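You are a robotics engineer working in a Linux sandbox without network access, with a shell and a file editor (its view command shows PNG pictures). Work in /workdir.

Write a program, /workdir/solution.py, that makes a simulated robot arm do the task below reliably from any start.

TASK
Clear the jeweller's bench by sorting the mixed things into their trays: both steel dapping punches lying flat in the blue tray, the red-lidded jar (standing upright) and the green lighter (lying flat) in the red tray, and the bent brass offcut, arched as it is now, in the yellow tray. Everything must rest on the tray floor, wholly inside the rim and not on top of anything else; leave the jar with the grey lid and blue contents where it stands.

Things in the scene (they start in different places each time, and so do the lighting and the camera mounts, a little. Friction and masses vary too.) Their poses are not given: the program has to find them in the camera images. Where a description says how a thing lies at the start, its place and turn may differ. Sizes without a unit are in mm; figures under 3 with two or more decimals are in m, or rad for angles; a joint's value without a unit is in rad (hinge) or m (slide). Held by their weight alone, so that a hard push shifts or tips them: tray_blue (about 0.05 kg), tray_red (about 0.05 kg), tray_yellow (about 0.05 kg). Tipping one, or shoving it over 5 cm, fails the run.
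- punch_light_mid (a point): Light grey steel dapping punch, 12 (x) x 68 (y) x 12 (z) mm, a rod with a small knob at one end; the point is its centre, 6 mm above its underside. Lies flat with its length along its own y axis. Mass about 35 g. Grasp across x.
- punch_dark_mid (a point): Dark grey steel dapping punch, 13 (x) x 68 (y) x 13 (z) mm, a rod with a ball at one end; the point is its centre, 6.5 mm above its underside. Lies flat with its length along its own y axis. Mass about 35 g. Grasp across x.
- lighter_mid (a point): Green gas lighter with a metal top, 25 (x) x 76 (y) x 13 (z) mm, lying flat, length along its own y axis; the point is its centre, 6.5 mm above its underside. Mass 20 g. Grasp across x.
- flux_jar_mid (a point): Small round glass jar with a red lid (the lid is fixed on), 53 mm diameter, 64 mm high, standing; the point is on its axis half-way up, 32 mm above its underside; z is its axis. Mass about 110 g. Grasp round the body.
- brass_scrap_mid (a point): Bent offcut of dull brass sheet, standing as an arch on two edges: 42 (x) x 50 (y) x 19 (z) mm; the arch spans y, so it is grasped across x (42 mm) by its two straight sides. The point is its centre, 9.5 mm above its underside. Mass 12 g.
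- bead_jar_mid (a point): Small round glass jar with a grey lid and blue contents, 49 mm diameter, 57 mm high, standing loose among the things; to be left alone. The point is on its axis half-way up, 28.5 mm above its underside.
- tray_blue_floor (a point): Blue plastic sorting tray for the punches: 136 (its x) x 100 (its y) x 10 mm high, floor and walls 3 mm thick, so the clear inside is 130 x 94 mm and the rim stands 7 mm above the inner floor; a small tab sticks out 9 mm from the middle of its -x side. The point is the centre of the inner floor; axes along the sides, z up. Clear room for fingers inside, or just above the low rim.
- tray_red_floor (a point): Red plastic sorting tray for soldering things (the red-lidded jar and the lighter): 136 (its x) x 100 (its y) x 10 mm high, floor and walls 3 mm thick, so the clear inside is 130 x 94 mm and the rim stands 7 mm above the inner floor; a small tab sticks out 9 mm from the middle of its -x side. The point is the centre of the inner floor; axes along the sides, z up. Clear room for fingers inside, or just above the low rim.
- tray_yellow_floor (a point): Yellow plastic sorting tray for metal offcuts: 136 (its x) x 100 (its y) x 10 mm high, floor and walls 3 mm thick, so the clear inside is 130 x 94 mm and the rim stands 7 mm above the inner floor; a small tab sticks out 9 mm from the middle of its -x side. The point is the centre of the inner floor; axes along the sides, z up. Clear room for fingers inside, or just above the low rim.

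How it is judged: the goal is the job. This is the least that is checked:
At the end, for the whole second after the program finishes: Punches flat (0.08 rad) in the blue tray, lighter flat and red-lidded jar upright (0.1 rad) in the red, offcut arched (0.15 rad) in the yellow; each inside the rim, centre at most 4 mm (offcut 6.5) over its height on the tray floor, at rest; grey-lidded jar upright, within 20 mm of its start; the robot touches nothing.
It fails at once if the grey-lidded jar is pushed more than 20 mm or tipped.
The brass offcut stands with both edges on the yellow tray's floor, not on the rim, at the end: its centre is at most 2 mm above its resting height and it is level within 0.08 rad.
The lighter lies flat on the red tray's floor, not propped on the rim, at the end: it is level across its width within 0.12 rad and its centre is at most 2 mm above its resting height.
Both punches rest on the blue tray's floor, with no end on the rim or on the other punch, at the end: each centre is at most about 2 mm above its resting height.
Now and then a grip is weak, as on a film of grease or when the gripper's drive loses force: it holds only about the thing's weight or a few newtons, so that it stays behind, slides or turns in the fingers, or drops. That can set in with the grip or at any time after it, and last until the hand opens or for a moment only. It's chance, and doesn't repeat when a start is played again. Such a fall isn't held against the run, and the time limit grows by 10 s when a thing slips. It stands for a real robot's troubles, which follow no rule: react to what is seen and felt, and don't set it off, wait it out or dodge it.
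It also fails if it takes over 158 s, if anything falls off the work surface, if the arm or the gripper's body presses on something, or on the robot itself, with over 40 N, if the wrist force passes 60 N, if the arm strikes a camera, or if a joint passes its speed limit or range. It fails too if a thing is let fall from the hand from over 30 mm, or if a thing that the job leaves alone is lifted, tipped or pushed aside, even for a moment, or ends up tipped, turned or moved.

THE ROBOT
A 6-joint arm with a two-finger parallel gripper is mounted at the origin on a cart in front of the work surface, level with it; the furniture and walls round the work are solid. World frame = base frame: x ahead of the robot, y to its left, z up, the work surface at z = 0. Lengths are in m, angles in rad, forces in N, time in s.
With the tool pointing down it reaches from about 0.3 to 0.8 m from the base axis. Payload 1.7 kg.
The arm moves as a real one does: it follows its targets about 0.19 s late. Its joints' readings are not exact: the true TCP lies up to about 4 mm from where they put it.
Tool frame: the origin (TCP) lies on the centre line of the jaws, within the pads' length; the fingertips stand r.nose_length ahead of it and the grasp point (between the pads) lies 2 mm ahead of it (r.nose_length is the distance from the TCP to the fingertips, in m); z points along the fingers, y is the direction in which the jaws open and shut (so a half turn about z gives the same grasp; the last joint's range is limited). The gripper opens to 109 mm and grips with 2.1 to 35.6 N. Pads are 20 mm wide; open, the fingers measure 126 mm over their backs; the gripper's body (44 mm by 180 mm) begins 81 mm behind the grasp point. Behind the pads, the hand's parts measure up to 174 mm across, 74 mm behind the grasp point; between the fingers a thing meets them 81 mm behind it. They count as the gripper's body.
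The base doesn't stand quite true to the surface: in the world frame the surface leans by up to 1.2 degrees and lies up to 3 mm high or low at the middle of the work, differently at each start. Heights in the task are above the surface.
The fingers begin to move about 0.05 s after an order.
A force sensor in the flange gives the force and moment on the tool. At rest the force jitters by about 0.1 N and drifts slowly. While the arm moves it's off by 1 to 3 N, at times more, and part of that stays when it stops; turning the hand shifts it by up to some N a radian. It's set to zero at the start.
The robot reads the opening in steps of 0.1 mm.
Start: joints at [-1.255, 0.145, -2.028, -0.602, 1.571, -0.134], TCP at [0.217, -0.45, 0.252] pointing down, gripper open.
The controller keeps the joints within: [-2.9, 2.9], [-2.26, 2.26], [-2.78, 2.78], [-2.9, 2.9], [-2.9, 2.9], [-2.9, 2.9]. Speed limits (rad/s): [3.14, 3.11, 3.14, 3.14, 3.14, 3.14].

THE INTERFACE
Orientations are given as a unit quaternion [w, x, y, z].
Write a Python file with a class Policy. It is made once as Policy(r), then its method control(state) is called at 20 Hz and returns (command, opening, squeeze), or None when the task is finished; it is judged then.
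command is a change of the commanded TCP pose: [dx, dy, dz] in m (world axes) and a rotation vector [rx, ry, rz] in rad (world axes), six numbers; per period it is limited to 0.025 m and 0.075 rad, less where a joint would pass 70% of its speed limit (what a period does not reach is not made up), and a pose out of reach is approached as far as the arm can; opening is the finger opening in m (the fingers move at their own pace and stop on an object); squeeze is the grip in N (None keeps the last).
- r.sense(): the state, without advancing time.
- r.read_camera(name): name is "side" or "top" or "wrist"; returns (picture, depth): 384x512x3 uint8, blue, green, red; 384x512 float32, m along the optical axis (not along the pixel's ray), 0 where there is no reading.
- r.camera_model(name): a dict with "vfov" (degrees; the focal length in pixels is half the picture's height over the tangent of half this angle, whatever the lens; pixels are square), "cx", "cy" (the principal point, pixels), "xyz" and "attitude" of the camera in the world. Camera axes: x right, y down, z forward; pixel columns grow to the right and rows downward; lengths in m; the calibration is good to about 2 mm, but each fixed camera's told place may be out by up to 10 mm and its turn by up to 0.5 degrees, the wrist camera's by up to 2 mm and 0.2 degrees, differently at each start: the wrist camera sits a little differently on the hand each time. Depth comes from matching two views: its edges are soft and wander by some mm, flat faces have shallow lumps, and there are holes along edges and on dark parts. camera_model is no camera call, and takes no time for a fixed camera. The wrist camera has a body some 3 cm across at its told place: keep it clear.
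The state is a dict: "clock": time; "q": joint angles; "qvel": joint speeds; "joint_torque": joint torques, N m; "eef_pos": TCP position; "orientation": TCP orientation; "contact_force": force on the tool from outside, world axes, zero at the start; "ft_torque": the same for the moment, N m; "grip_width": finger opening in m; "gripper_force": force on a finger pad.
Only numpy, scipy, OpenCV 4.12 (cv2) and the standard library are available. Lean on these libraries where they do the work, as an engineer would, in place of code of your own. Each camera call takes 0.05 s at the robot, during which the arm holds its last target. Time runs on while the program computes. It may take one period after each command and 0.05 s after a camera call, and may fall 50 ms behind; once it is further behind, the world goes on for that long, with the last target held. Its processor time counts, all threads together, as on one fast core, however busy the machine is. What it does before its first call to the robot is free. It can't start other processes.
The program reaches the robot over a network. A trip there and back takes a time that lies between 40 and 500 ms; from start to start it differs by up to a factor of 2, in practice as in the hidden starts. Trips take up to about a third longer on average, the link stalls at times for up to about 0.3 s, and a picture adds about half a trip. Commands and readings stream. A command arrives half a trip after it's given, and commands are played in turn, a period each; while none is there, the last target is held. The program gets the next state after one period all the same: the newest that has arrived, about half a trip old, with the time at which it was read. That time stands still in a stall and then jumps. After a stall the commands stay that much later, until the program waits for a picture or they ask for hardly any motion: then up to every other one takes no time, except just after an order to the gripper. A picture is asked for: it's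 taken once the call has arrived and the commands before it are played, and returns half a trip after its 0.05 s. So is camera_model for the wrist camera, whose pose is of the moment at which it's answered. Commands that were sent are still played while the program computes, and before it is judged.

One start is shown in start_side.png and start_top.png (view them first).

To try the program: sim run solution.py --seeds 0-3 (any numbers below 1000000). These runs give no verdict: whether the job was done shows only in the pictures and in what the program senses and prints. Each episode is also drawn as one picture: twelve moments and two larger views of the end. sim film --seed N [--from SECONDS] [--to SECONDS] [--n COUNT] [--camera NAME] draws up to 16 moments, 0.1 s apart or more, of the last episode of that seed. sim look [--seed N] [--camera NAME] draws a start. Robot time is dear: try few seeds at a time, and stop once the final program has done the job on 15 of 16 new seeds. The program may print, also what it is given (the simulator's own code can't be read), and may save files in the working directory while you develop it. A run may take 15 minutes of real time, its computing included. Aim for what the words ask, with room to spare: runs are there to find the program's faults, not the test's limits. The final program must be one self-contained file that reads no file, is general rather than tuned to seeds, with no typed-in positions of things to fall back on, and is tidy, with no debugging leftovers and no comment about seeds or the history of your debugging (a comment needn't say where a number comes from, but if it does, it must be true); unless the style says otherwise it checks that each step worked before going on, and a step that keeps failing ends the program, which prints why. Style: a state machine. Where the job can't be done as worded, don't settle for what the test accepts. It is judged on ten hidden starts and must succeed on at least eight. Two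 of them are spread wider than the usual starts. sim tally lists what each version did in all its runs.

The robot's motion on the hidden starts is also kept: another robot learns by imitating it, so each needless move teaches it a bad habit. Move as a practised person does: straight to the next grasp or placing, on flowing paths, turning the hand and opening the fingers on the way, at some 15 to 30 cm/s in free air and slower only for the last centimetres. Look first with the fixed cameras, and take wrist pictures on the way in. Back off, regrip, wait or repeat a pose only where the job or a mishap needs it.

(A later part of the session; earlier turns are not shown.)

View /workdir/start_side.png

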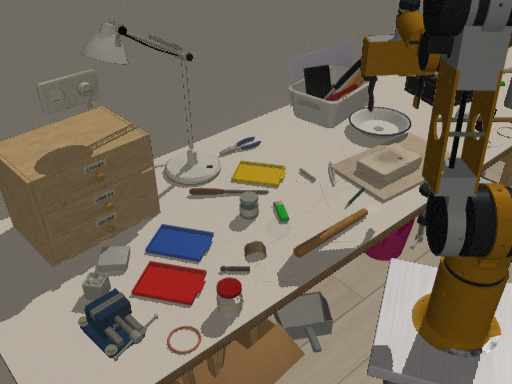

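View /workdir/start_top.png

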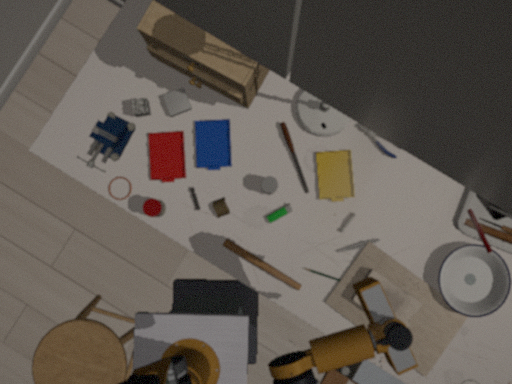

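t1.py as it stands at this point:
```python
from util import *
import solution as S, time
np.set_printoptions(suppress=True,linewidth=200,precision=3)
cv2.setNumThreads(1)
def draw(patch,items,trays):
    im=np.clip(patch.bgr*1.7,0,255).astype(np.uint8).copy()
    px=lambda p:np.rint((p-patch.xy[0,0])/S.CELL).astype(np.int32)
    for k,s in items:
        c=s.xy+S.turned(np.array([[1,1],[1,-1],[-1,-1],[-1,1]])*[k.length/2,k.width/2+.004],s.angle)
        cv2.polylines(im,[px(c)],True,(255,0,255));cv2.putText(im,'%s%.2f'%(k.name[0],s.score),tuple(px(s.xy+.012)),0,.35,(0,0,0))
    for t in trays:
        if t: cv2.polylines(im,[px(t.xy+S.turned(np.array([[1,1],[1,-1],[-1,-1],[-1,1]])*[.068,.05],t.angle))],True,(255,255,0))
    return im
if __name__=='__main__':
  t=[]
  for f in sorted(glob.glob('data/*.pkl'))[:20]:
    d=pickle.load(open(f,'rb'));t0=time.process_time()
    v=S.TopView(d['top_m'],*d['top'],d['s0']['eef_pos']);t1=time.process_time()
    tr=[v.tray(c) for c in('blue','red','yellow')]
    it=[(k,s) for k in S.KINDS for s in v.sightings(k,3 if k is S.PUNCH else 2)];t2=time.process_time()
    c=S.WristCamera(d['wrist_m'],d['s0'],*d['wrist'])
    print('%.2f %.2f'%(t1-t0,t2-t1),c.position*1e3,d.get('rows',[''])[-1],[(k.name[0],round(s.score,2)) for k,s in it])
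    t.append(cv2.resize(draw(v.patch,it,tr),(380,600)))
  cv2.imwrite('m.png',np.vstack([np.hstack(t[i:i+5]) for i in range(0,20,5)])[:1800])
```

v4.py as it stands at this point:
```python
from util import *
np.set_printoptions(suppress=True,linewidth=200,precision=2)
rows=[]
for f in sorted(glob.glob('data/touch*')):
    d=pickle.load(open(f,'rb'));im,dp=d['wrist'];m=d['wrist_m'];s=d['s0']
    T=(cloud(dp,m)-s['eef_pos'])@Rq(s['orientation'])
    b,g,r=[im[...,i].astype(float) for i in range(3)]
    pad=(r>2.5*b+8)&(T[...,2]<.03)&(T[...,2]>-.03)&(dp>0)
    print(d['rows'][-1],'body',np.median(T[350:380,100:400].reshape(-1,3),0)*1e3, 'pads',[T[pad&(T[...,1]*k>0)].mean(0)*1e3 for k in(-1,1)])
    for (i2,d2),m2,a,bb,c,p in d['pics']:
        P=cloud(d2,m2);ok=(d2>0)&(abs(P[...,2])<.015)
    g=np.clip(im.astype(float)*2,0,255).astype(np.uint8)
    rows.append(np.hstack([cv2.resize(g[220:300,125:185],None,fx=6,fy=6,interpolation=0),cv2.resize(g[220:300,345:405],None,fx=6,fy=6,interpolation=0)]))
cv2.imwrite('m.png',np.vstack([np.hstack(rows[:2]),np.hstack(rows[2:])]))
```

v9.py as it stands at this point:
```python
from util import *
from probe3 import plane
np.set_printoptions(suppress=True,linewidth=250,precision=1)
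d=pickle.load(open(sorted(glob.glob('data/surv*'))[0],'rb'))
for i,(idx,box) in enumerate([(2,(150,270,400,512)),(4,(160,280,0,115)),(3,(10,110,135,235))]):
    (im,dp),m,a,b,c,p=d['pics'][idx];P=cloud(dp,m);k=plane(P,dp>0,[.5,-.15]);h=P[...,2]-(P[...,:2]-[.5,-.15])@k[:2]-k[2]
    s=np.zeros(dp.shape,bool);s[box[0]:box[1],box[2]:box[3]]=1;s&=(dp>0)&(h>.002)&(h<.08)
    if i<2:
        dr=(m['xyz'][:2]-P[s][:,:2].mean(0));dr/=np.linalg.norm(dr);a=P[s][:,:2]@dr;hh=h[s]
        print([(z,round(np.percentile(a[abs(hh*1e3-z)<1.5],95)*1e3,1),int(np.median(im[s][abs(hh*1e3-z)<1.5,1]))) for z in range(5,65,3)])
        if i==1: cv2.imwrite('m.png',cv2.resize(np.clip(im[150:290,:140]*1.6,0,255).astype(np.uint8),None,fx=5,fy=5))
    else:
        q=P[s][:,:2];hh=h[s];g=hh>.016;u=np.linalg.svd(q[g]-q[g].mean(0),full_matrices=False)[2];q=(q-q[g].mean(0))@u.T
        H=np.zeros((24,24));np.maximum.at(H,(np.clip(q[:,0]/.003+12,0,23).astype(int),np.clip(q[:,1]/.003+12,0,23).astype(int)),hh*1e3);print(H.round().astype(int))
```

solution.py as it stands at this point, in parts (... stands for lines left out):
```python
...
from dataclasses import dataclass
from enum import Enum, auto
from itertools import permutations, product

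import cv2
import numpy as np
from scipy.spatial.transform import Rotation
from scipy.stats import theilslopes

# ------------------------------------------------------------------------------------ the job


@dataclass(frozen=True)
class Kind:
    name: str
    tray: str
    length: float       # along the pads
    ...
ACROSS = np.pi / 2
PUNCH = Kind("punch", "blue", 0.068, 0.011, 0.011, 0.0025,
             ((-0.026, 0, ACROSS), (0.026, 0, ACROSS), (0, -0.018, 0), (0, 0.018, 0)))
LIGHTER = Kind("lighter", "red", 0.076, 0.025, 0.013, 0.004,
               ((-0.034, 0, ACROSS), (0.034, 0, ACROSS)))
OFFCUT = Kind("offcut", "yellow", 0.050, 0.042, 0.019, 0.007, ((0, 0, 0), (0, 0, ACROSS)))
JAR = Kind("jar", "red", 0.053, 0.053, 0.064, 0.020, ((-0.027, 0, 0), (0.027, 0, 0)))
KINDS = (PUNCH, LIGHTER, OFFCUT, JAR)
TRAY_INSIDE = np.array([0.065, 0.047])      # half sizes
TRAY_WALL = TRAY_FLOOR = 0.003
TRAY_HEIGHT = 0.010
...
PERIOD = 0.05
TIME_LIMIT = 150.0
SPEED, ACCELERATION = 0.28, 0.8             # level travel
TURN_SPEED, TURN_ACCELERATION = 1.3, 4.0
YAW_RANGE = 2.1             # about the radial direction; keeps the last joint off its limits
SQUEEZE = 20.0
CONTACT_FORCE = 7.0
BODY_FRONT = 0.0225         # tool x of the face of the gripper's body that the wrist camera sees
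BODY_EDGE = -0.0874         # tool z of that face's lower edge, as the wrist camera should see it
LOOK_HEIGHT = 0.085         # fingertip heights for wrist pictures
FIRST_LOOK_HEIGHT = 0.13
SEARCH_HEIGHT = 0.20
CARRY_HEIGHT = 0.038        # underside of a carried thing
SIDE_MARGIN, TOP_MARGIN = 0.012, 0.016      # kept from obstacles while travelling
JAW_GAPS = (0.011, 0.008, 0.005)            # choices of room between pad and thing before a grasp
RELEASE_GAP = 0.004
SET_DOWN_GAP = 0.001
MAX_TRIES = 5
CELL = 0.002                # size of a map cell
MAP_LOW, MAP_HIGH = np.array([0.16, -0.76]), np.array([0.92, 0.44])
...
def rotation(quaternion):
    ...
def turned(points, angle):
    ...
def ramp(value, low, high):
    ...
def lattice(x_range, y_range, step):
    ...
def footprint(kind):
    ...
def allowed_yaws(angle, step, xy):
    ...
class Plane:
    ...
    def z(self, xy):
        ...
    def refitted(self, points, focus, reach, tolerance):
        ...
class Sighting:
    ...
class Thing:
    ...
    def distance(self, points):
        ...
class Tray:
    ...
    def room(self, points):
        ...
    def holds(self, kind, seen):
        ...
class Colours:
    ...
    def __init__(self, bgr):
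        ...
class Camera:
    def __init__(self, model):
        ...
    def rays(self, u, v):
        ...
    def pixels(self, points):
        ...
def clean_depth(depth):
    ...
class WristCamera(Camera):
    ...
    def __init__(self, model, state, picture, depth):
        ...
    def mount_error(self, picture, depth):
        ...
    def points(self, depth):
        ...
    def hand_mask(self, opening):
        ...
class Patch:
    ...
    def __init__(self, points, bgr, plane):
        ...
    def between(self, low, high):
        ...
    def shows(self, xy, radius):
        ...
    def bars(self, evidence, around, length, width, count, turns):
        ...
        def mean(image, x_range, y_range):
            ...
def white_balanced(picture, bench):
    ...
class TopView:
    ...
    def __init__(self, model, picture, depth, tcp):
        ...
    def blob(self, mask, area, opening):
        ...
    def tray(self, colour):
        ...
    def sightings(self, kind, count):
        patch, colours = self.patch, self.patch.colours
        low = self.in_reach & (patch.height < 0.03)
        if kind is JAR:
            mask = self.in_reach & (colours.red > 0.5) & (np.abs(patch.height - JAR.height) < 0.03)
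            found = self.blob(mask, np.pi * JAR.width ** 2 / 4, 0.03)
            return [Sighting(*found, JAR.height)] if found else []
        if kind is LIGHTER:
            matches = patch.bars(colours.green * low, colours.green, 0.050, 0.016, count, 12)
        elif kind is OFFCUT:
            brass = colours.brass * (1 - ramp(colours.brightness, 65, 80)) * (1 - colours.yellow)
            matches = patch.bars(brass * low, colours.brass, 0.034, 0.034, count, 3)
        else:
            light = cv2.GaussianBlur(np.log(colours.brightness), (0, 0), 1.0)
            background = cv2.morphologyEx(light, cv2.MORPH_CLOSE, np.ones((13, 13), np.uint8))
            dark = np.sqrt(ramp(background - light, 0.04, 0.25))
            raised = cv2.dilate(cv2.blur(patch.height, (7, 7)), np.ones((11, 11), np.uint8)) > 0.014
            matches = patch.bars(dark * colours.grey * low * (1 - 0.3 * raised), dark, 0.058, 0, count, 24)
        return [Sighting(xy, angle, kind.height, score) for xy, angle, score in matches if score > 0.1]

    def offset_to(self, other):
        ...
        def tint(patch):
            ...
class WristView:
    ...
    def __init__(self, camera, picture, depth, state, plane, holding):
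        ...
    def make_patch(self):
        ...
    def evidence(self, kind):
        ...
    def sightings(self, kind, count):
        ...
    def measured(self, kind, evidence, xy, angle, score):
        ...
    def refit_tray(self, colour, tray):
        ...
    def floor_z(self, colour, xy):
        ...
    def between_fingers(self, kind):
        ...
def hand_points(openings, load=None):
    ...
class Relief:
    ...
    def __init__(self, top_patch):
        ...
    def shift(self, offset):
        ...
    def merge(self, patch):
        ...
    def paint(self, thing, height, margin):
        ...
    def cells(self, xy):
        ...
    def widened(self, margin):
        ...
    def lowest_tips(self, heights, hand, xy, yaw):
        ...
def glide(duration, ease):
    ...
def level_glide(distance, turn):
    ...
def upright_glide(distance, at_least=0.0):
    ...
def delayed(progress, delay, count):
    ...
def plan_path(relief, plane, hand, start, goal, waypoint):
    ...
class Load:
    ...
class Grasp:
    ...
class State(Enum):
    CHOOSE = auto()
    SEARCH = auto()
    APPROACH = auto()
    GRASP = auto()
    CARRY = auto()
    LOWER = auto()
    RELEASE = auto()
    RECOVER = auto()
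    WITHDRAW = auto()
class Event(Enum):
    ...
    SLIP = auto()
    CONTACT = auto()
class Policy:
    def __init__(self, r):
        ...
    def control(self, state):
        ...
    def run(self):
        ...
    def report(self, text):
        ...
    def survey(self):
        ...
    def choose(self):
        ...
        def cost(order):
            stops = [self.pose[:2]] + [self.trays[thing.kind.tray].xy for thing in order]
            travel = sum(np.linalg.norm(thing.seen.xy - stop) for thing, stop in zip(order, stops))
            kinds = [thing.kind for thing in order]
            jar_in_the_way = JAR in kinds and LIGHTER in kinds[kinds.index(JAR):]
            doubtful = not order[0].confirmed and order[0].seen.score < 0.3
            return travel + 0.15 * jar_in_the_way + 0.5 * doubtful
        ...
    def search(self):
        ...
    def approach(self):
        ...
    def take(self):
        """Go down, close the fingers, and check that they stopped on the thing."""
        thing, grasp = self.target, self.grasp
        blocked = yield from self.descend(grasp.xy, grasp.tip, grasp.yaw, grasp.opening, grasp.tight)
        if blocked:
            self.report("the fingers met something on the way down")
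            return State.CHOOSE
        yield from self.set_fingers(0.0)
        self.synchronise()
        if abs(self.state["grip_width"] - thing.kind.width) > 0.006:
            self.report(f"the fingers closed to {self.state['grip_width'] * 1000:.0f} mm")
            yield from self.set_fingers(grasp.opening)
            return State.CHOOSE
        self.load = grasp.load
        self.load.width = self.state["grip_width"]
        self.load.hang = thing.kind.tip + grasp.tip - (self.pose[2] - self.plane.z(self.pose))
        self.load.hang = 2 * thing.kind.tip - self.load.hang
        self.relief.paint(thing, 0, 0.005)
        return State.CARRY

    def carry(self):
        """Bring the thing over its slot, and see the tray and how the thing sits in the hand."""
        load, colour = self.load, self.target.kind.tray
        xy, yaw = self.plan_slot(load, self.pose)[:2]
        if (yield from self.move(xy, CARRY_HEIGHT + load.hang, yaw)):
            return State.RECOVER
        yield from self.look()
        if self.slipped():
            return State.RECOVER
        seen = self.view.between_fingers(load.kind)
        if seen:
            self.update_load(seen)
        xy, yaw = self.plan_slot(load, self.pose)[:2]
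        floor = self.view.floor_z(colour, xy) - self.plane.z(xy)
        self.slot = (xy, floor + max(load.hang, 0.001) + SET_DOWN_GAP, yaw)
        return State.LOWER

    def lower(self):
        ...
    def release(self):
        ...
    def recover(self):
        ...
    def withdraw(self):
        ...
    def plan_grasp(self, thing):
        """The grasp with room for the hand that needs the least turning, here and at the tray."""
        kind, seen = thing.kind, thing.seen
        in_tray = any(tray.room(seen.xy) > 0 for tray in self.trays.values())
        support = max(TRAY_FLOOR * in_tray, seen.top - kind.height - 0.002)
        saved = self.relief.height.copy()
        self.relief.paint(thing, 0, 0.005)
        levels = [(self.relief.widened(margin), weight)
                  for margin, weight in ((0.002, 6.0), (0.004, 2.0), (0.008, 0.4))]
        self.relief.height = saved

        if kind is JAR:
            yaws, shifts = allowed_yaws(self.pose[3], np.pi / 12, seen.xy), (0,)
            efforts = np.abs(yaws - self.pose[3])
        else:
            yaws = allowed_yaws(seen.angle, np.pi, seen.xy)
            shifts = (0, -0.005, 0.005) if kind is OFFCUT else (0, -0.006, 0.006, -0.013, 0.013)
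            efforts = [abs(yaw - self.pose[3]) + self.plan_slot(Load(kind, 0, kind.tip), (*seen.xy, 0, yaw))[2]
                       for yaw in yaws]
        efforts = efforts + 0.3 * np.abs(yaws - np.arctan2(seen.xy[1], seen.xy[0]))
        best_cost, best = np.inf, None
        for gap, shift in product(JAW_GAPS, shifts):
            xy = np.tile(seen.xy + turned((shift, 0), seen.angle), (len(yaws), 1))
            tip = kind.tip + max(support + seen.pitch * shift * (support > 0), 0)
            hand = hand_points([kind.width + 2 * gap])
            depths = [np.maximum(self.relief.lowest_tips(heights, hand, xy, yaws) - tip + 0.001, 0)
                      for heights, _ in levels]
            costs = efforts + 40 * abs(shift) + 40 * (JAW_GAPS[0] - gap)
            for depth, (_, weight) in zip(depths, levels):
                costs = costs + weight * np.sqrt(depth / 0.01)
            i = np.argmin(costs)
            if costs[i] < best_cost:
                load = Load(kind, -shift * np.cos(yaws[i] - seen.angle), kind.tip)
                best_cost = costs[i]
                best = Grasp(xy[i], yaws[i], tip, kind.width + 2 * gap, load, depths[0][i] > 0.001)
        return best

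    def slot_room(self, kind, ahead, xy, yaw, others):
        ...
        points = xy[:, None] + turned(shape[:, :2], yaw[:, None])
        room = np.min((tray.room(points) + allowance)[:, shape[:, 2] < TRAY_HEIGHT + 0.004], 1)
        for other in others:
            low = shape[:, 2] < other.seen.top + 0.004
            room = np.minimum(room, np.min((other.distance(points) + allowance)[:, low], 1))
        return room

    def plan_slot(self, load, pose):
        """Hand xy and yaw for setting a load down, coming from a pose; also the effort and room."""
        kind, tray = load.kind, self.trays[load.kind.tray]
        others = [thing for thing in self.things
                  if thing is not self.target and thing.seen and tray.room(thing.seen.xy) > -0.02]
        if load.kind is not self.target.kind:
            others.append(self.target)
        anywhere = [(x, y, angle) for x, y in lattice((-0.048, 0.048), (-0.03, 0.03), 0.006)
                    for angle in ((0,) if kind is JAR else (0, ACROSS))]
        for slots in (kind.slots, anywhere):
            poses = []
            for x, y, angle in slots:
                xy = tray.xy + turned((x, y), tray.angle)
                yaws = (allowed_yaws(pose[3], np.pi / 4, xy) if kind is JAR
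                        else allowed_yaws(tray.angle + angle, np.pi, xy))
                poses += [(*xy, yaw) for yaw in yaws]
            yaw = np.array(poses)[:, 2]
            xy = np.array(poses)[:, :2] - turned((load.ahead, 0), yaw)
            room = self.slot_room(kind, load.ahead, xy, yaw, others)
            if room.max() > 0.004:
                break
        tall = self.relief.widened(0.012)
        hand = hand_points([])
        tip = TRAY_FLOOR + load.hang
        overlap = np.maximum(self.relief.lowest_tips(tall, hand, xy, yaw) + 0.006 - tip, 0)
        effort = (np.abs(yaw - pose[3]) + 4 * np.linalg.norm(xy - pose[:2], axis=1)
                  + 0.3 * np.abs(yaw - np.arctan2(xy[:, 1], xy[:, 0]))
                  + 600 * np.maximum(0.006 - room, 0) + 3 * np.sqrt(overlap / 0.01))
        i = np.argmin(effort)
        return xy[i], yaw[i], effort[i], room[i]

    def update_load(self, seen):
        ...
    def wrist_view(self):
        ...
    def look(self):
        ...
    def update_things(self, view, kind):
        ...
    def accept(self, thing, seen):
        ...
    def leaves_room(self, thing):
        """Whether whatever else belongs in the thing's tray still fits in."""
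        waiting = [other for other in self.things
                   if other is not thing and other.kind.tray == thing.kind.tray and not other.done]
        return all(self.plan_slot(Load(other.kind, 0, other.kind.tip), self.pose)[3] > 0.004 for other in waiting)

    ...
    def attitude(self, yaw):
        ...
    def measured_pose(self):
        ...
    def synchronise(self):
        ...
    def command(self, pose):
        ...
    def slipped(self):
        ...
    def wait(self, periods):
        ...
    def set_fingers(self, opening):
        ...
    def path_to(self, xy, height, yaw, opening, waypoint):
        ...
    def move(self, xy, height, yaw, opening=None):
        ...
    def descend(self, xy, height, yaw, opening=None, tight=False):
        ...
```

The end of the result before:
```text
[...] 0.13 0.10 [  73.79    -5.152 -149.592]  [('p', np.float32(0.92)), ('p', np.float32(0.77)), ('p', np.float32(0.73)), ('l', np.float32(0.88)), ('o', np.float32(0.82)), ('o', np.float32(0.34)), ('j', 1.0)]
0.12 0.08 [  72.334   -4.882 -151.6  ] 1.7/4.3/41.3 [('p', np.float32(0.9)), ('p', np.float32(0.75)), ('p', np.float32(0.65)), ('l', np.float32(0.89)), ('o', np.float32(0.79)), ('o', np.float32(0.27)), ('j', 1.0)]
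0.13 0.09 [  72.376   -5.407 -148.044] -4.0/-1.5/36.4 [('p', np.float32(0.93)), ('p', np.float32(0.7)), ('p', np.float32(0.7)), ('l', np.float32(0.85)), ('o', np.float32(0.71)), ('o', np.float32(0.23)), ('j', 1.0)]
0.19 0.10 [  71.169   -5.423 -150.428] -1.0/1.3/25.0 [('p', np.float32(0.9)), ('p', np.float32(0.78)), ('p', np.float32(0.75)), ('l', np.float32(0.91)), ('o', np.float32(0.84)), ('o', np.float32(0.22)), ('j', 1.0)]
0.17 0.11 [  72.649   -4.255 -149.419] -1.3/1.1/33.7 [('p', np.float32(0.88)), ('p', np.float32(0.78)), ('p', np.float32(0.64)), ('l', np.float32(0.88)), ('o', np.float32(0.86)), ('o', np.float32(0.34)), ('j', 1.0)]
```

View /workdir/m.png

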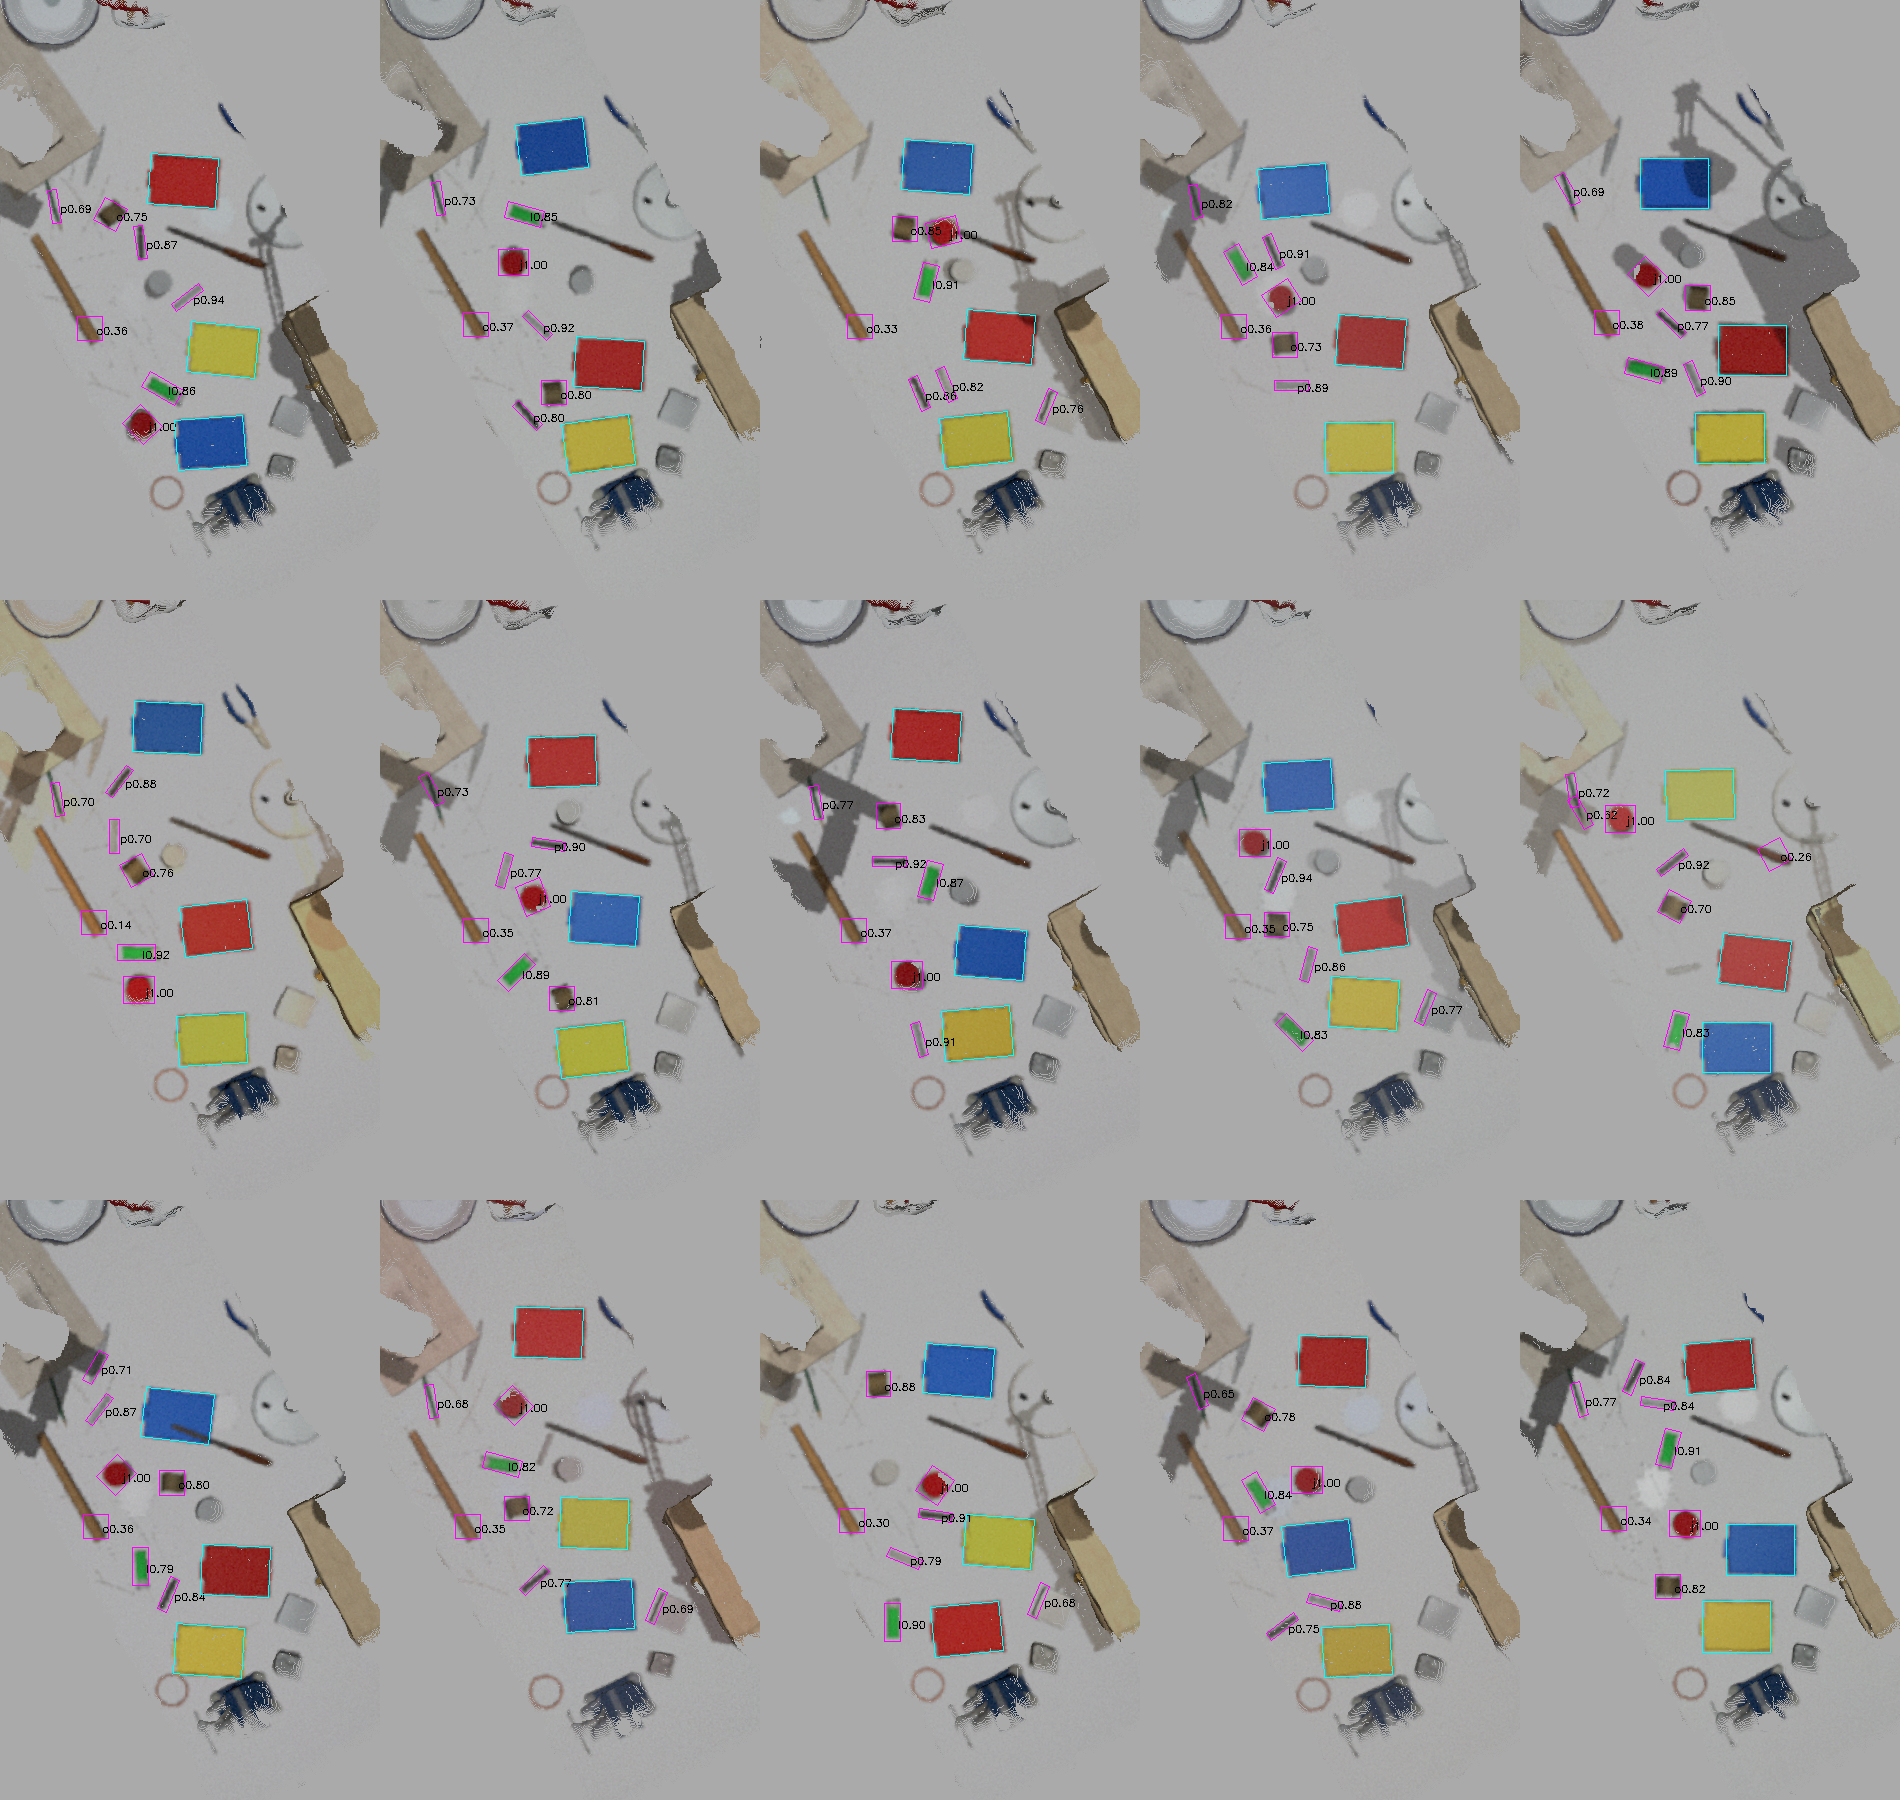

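```bash
cd /workdir; cat > ed2.py <<'E'
s=open('solution.py').read()
def rep(a,b):
    global s
    assert a in s,a
    s=s.replace(a,b)
rep('''            matches = patch.bars(dark * colours.grey * low * (1 - 0.3 * raised), dark, 0.058, 0, count, 24)''',
'''            _, g, r = cv2.split(cv2.blur(patch.bgr, (3, 3)) + 5)
            steel = colours.grey * (1 - 0.5 * ramp(g / r, 1.05, 1.15)) * (1 - 0.3 * raised)
            matches = patch.bars(dark * steel * low, dark, 0.058, 0, count, 24)''')
rep('''        self.load.hang = thing.kind.tip + grasp.tip - (self.pose[2] - self.plane.z(self.pose))
        self.load.hang = 2 * thing.kind.tip - self.load.hang
''','''        self.load.hang += self.pose[2] - self.plane.z(self.pose) - grasp.tip
''')
rep("order[0].seen.score < 0.3","order[0].seen.score < 0.8")
rep('''    def plan_slot(self, load, pose):''','''    def plan_slot(self, thing, load, pose):''')
rep('''        others = [thing for thing in self.things
                  if thing is not self.target and thing.seen and tray.room(thing.seen.xy) > -0.02]
        if load.kind is not self.target.kind:
            others.append(self.target)
''','''        others = [other for other in self.things
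                  if other is not thing and other.seen and tray.room(other.seen.xy) > -0.02]
''')
rep("self.plan_slot(load, self.pose)","self.plan_slot(self.target, load, self.pose)")
rep("self.plan_slot(Load(kind, 0, kind.tip)","self.plan_slot(thing, Load(kind, 0, kind.tip)")
rep("self.plan_slot(Load(other.kind","self.plan_slot(other, Load(other.kind")
rep("from scipy.stats import theilslopes\n","from scipy.stats import theilslopes\n\ncv2.setNumThreads(1)\n")
open('solution.py','w').write(s)
E
python3 ed2.py; cat > t2.py <<'E'
from t1 import *
t=[]
for f in sorted(glob.glob('data/touch*'))+sorted(glob.glob('data/surv*')):
    d=pickle.load(open(f,'rb'))
    v=S.TopView(d['top_m'],*d['top'],d['s0']['eef_pos']);tr={c:v.tray(c) for c in('blue','red','yellow')}
    cam=S.WristCamera(d['wrist_m'],d['s0'],*d['wrist']);pl=v.plane;print(f)
    for n,((im,dp),m,a,b,c,p) in enumerate(d['pics']):
        t0=time.process_time();w=S.WristView(cam,im,dp,b,pl,False);t1=time.process_time();w.make_patch();pl=w.plane;t2=time.process_time()
        if n==0:
            off=v.offset_to(w.patch);print(' off',off)
            for q in tr.values(): q.xy=q.xy+off
        t3=time.process_time()
        old={k:np.r_[q.xy,q.angle] for k,q in tr.items()}
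        for k,q in tr.items(): w.refit_tray(k,q)
        t4=time.process_time()
        it=[(k,s) for k in S.KINDS for s in w.sightings(k,3 if k is S.PUNCH else 2)];t5=time.process_time()
        print('  t',np.diff([t0,t1,t2,t3,t4,t5]),[((np.r_[q.xy,q.angle]-old[k])*1e3).round().astype(int).tolist() for k,q in tr.items()])
        for k,s in it: print('     ',k.name,s.xy*1e3,'ang %.2f top %.1f sc %.2f pitch %.3f roll %.3f'%(s.angle%np.pi,s.top*1e3,s.score,s.pitch,s.roll))
        im=draw(w.patch,it,tr.values());o=np.zeros((380,330,3),np.uint8);im=im[:380,:330];o[:im.shape[0],:im.shape[1]]=im;t.append(o)
cv2.imwrite('m.png',np.vstack([np.hstack(t[i:i+6]) for i in range(0,18,6)]))
E
OMP_NUM_THREADS=1 OPENBLAS_NUM_THREADS=1 python3 t2.py
```

View /workdir/m.png

```text
data/touch_1799216106339.pkl
 off [ 0.01  -0.002]
  t [0.028 0.041 0.023 0.008 0.046] [[7, -2, -26], [3, 3, 24], [5, 2, 19]]
      punch [ 525.934 -235.793] ang 2.18 top 11.0 sc 0.99 pitch -0.008 roll 0.000
      punch [ 441.915 -164.816] ang 0.43 top 9.9 sc 0.95 pitch -0.028 roll 0.000
      punch [452.41 -66.72] ang 2.31 top 11.9 sc 0.44 pitch -0.007 roll 0.000
      lighter [432.002 -87.998] ang 0.79 top 12.8 sc 0.93 pitch -0.019 roll -0.027
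      offcut [433.052  83.974] ang 2.21 top 18.7 sc 0.92 pitch -0.055 roll -0.011
      offcut [ 316.182 -161.952] ang 2.62 top 24.8 sc 0.40 pitch 0.024 roll -0.027
      jar [ 356.648 -290.216] ang 0.72 top 64.3 sc 0.89 pitch -0.005 roll 0.004
  t [0.028 0.036 0.    0.005 0.021] [[-2, 0, 2], [0, 0, 0], [-2, 0, 16]]
      punch [ 523.691 -235.537] ang 2.16 top 11.6 sc 0.98 pitch 0.009 roll 0.000
      punch [ 441.898 -163.725] ang 0.42 top 10.3 sc 0.62 pitch -0.008 roll 0.000
      punch [451.389 -67.05 ] ang 2.24 top 12.1 sc 0.41 pitch -0.016 roll 0.000
      lighter [433.278 -86.091] ang 0.88 top 13.0 sc 0.80 pitch -0.004 roll 0.003
data/touch_1799216106459.pkl
 off [0.004 0.008]
  t [0.029 0.044 0.022 0.007 0.041] [[6, -1, 30], [4, 1, -37], [4, 0, 16]]
      punch [455.932 -21.725] ang 2.72 top 10.6 sc 0.98 pitch 0.012 roll 0.000
      punch [ 460.079 -214.666] ang 1.76 top 9.7 sc 0.93 pitch -0.009 roll 0.000
      punch [442.601 105.866] ang 2.59 top 30.6 sc 0.49 pitch -0.094 roll 0.000
      lighter [ 427.49  -288.751] ang 2.98 top 13.0 sc 0.93 pitch 0.007 roll -0.007
      offcut [431.767 -91.498] ang 2.00 top 18.7 sc 0.99 pitch -0.060 roll 0.004
      offcut [ 317.175 -165.513] ang 2.63 top 24.4 sc 0.42 pitch -0.002 roll -0.036
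  t [0.028 0.038 0.    0.005 0.02 ] [[0, 0, 0], [-1, -2, 0], [-2, -3, -7]]
      punch [ 457.86  -218.025] ang 1.74 top 10.1 sc 0.65 pitch 0.002 roll 0.000
      punch [ 589.767 -282.003] ang 0.37 top 8.5 sc 0.43 pitch -0.034 roll 0.000
      lighter [ 423.962 -289.698] ang 2.98 top 13.1 sc 0.99 pitch 0.006 roll -0.006
data/touch_1799216106889.pkl
 off [0.004 0.002]
  t [0.028 0.043 0.021 0.008 0.045] [[5, -1, -11], [3, -1, 5], [3, 0, 8]]
      punch [ 440.689 -221.323] ang 0.29 top 10.5 sc 0.98 pitch 0.006 roll 0.000
      punch [ 365.814 -319.387] ang 2.69 top 9.5 sc 0.93 pitch -0.010 roll 0.000
      punch [470.381   0.093] ang 0.98 top 11.5 sc 0.41 pitch -0.002 roll 0.000
      lighter [444.007  13.816] ang 2.64 top 12.8 sc 0.93 pitch 0.009 roll 0.031
      offcut [ 520.985 -312.251] ang 1.51 top 19.0 sc 0.97 pitch 0.046 roll -0.004
      jar [449.21   76.542] ang 2.72 top 63.6 sc 0.44 pitch 0.001 roll -0.035
  t [0.028 0.038 0.    0.006 0.018] [[-1, 0, -1], [0, 0, -5], [0, 0, -10]]
      punch [ 592.746 -282.277] ang 0.37 top 8.4 sc 0.66 pitch -0.042 roll 0.000
      punch [ 518.44  -311.933] ang 0.90 top 16.6 sc 0.36 pitch 0.044 roll 0.000
      offcut [ 519.755 -312.024] ang 1.56 top 18.8 sc 0.96 pitch 0.066 roll -0.003
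data/touch_1799216108327.pkl
 off [0.    0.002]
  t [0.029 0.044 0.023 0.006 0.048] [[5, 1, 21], [0, 0, 0], [5, -1, 2]]
      punch [504.735 -10.932] ang 1.32 top 10.7 sc 0.99 pitch 0.011 roll 0.000
      punch [ 466.14  -149.601] ang 0.23 top 9.7 sc 0.92 pitch -0.011 roll 0.000
      punch [ 358.928 -347.071] ang 0.78 top 17.5 sc 0.39 pitch 0.052 roll 0.000
      lighter [439.935  38.674] ang 1.87 top 12.6 sc 0.91 pitch -0.004 roll -0.012
      offcut [ 360.127 -346.151] ang 3.01 top 19.0 sc 0.87 pitch 0.092 roll 0.011
      offcut [ 317.082 -161.638] ang 2.61 top 25.0 sc 0.43 pitch 0.089 roll -0.044
      jar [444.861 -67.572] ang 1.89 top 64.0 sc 0.89 pitch 0.003 roll -0.005
  t [0.03  0.038 0.    0.003 0.018] [[0, 0, 0], [0, 0, 0], [-3, 0, -8]]
      punch [ 465.212 -149.941] ang 0.22 top 10.0 sc 0.99 pitch -0.009 roll 0.000
      punch [441.145 -79.559] ang 2.91 top 30.8 sc 0.52 pitch -0.065 roll 0.000
      offcut [ 360.527 -345.633] ang 3.04 top 18.6 sc 0.86 pitch 0.201 roll 0.014
data/survey_1799215810854.pkl
 off [0.002 0.008]
  t [0.03  0.042 0.023 0.004 0.045] [[0, 0, 0], [6, 1, 13], [0, 0, 0]]
      punch [ 438.795 -345.616] ang 0.07 top 10.0 sc 1.00 pitch -0.014 roll 0.000
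      punch [ 389.046 -398.179] ang 2.07 top 11.1 sc 1.00 pitch -0.011 roll 0.000
      punch [ 599.258 -280.149] ang 0.41 top 8.9 sc 0.61 pitch -0.068 roll 0.000
      lighter [ 457.491 -248.906] ang 1.76 top 13.2 sc 0.90 pitch -0.004 roll -0.013
      offcut [ 250.694 -277.961] ang 2.64 top 21.1 sc 0.42 pitch -0.004 roll -0.022
      jar [ 491.032 -104.649] ang 1.62 top 64.2 sc 0.87 pitch 0.003 roll -0.003
  t [0.029 0.038 0.    0.005 0.037] [[3, 2, 26], [0, 0, 0], [4, 3, 5]]
      punch [ 438.196 -344.64 ] ang 0.06 top 9.4 sc 0.98 pitch -0.014 roll 0.000
      punch [ 599.49  -278.727] ang 0.38 top 8.8 sc 0.46 pitch -0.064 roll 0.000
      punch [457.708  23.78 ] ang 0.76 top 17.0 sc 0.44 pitch 0.055 roll 0.000
      lighter [ 456.417 -246.719] ang 1.79 top 13.0 sc 0.94 pitch 0.000 roll -0.002
      offcut [457.917  24.464] ang 3.09 top 18.9 sc 0.94 pitch 0.075 roll 0.015
      offcut [ 345.293 -110.791] ang 2.59 top 26.2 sc 0.42 pitch 0.213 roll 0.014
      jar [ 490.746 -102.157] ang 2.99 top 64.2 sc 0.91 pitch -0.010 roll -0.007
  t [0.028 0.037 0.    0.005 0.018] [[0, -1, -12], [0, 0, 0], [-1, -1, 5]]
      punch [461.701  26.964] ang 2.80 top 15.9 sc 0.39 pitch 0.174 roll 0.000
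      offcut [460.552  24.491] ang 0.23 top 18.4 sc 0.60 pitch 0.158 roll -0.050
      jar [ 491.075 -101.436] ang 0.89 top 64.3 sc 0.90 pitch -0.005 roll -0.004
  t [0.028 0.037 0.    0.003 0.024] [[-2, 1, 12], [0, 0, 0], [0, 0, 0]]
      punch [457.385  22.545] ang 2.45 top 16.8 sc 0.49 pitch 0.085 roll 0.000
      punch [454.619  22.726] ang 0.75 top 16.9 sc 0.37 pitch 0.016 roll 0.000
      offcut [456.007  22.998] ang 3.14 top 19.1 sc 0.99 pitch 0.077 roll 0.008
      offcut [ 345.624 -108.564] ang 2.64 top 26.6 sc 0.59 pitch 0.179 roll -0.036
      jar [488.717 -99.369] ang 0.17 top 64.3 sc 0.82 pitch -0.001 roll -0.006
  t [0.029 0.038 0.    0.004 0.024] [[3, -2, -8], [-2, -1, -7], [0, 0, 0]]
      punch [ 388.835 -398.092] ang 2.08 top 11.2 sc 1.00 pitch -0.009 roll 0.000
      punch [ 437.877 -345.216] ang 0.07 top 10.4 sc 1.00 pitch -0.014 roll 0.000
      lighter [ 456.659 -248.073] ang 1.78 top 13.2 sc 0.96 pitch -0.007 roll 0.001
      jar [ 491.68  -105.013] ang 2.40 top 64.2 sc 0.90 pitch 0.001 roll 0.005
data/survey_1799215814743.pkl
 off [-0.004 -0.002]
  t [0.031 0.045 0.023 0.004 0.039] [[0, 0, 0], [0, 0, 0], [3, 0, -2]]
      punch [ 410.857 -235.101] ang 2.15 top 11.0 sc 0.95 pitch -0.010 roll 0.000
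      punch [ 607.453 -277.196] ang 0.37 top 10.1 sc 0.55 pitch -0.128 roll 0.000
      punch [ 310.963 -478.099] ang 3.11 top 9.0 sc 0.40 pitch 0.006 roll 0.000
      lighter [ 370.791 -299.413] ang 2.67 top 12.9 sc 0.89 pitch 0.003 roll -0.012
      offcut [ 453.81 -130.61] ang 0.30 top 17.5 sc 0.54 pitch 0.425 roll 0.050
  t [0.028 0.038 0.    0.005 0.035] [[1, 1, 3], [2, 3, 1], [0, 0, 0]]
      punch [532.054 -42.592] ang 1.49 top 10.1 sc 0.98 pitch -0.007 roll 0.000
      punch [ 409.97  -232.017] ang 2.16 top 10.6 sc 0.62 pitch 0.004 roll 0.000
      punch [ 601.037 -276.735] ang 0.31 top 9.3 sc 0.46 pitch -0.082 roll 0.000
      lighter [ 369.808 -296.411] ang 2.68 top 12.5 sc 0.93 pitch -0.009 roll -0.016
      offcut [ 444.197 -134.139] ang 0.36 top 18.7 sc 0.99 pitch -0.068 roll 0.007
      offcut [ 345.566 -114.05 ] ang 2.59 top 26.1 sc 0.43 pitch 0.242 roll -0.025
      jar [436.484  20.756] ang 1.63 top 63.7 sc 0.88 pitch -0.007 roll -0.000
  t [0.028 0.036 0.    0.005 0.021] [[-1, 1, 3], [0, 1, 2], [0, 0, 0]]
      punch [531.859 -40.861] ang 1.53 top 10.3 sc 1.00 pitch -0.000 roll 0.000
      punch [ 445.979 -134.088] ang 1.12 top 16.9 sc 0.39 pitch 0.004 roll 0.000
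      offcut [ 445.044 -133.407] ang 0.26 top 18.9 sc 0.96 pitch -0.040 roll -0.005
      jar [442.379  31.331] ang 0.10 top 63.8 sc 0.63 pitch 0.009 roll 0.014
  t [0.028 0.037 0.    0.003 0.025] [[0, 0, 0], [-1, 0, 8], [0, 0, 0]]
      punch [531.282 -40.959] ang 1.51 top 10.4 sc 0.99 pitch -0.004 roll 0.000
      punch [ 450.811 -137.708] ang 1.19 top 16.7 sc 0.49 pitch -0.139 roll 0.000
      offcut [ 346.94  -107.679] ang 2.65 top 26.2 sc 0.64 pitch 0.094 roll -0.020
      offcut [ 446.401 -133.935] ang 0.42 top 19.5 sc 0.57 pitch 0.101 roll -0.063
      jar [435.419  21.203] ang 2.02 top 64.0 sc 0.90 pitch -0.005 roll -0.003
  t [0.031 0.039 0.    0.004 0.022] [[0, 0, 0], [3, -4, -18], [-2, 0, -9]]
      punch [ 443.817 -135.3  ] ang 2.81 top 16.7 sc 0.42 pitch -0.056 roll 0.000
      punch [ 397.896 -311.9  ] ang 0.80 top 11.9 sc 0.41 pitch 0.034 roll 0.000
      lighter [ 377.013 -301.114] ang 2.68 top 12.9 sc 0.79 pitch 0.013 roll -0.005
      offcut [ 444.712 -135.288] ang 0.33 top 18.7 sc 0.99 pitch -0.064 roll -0.001
```

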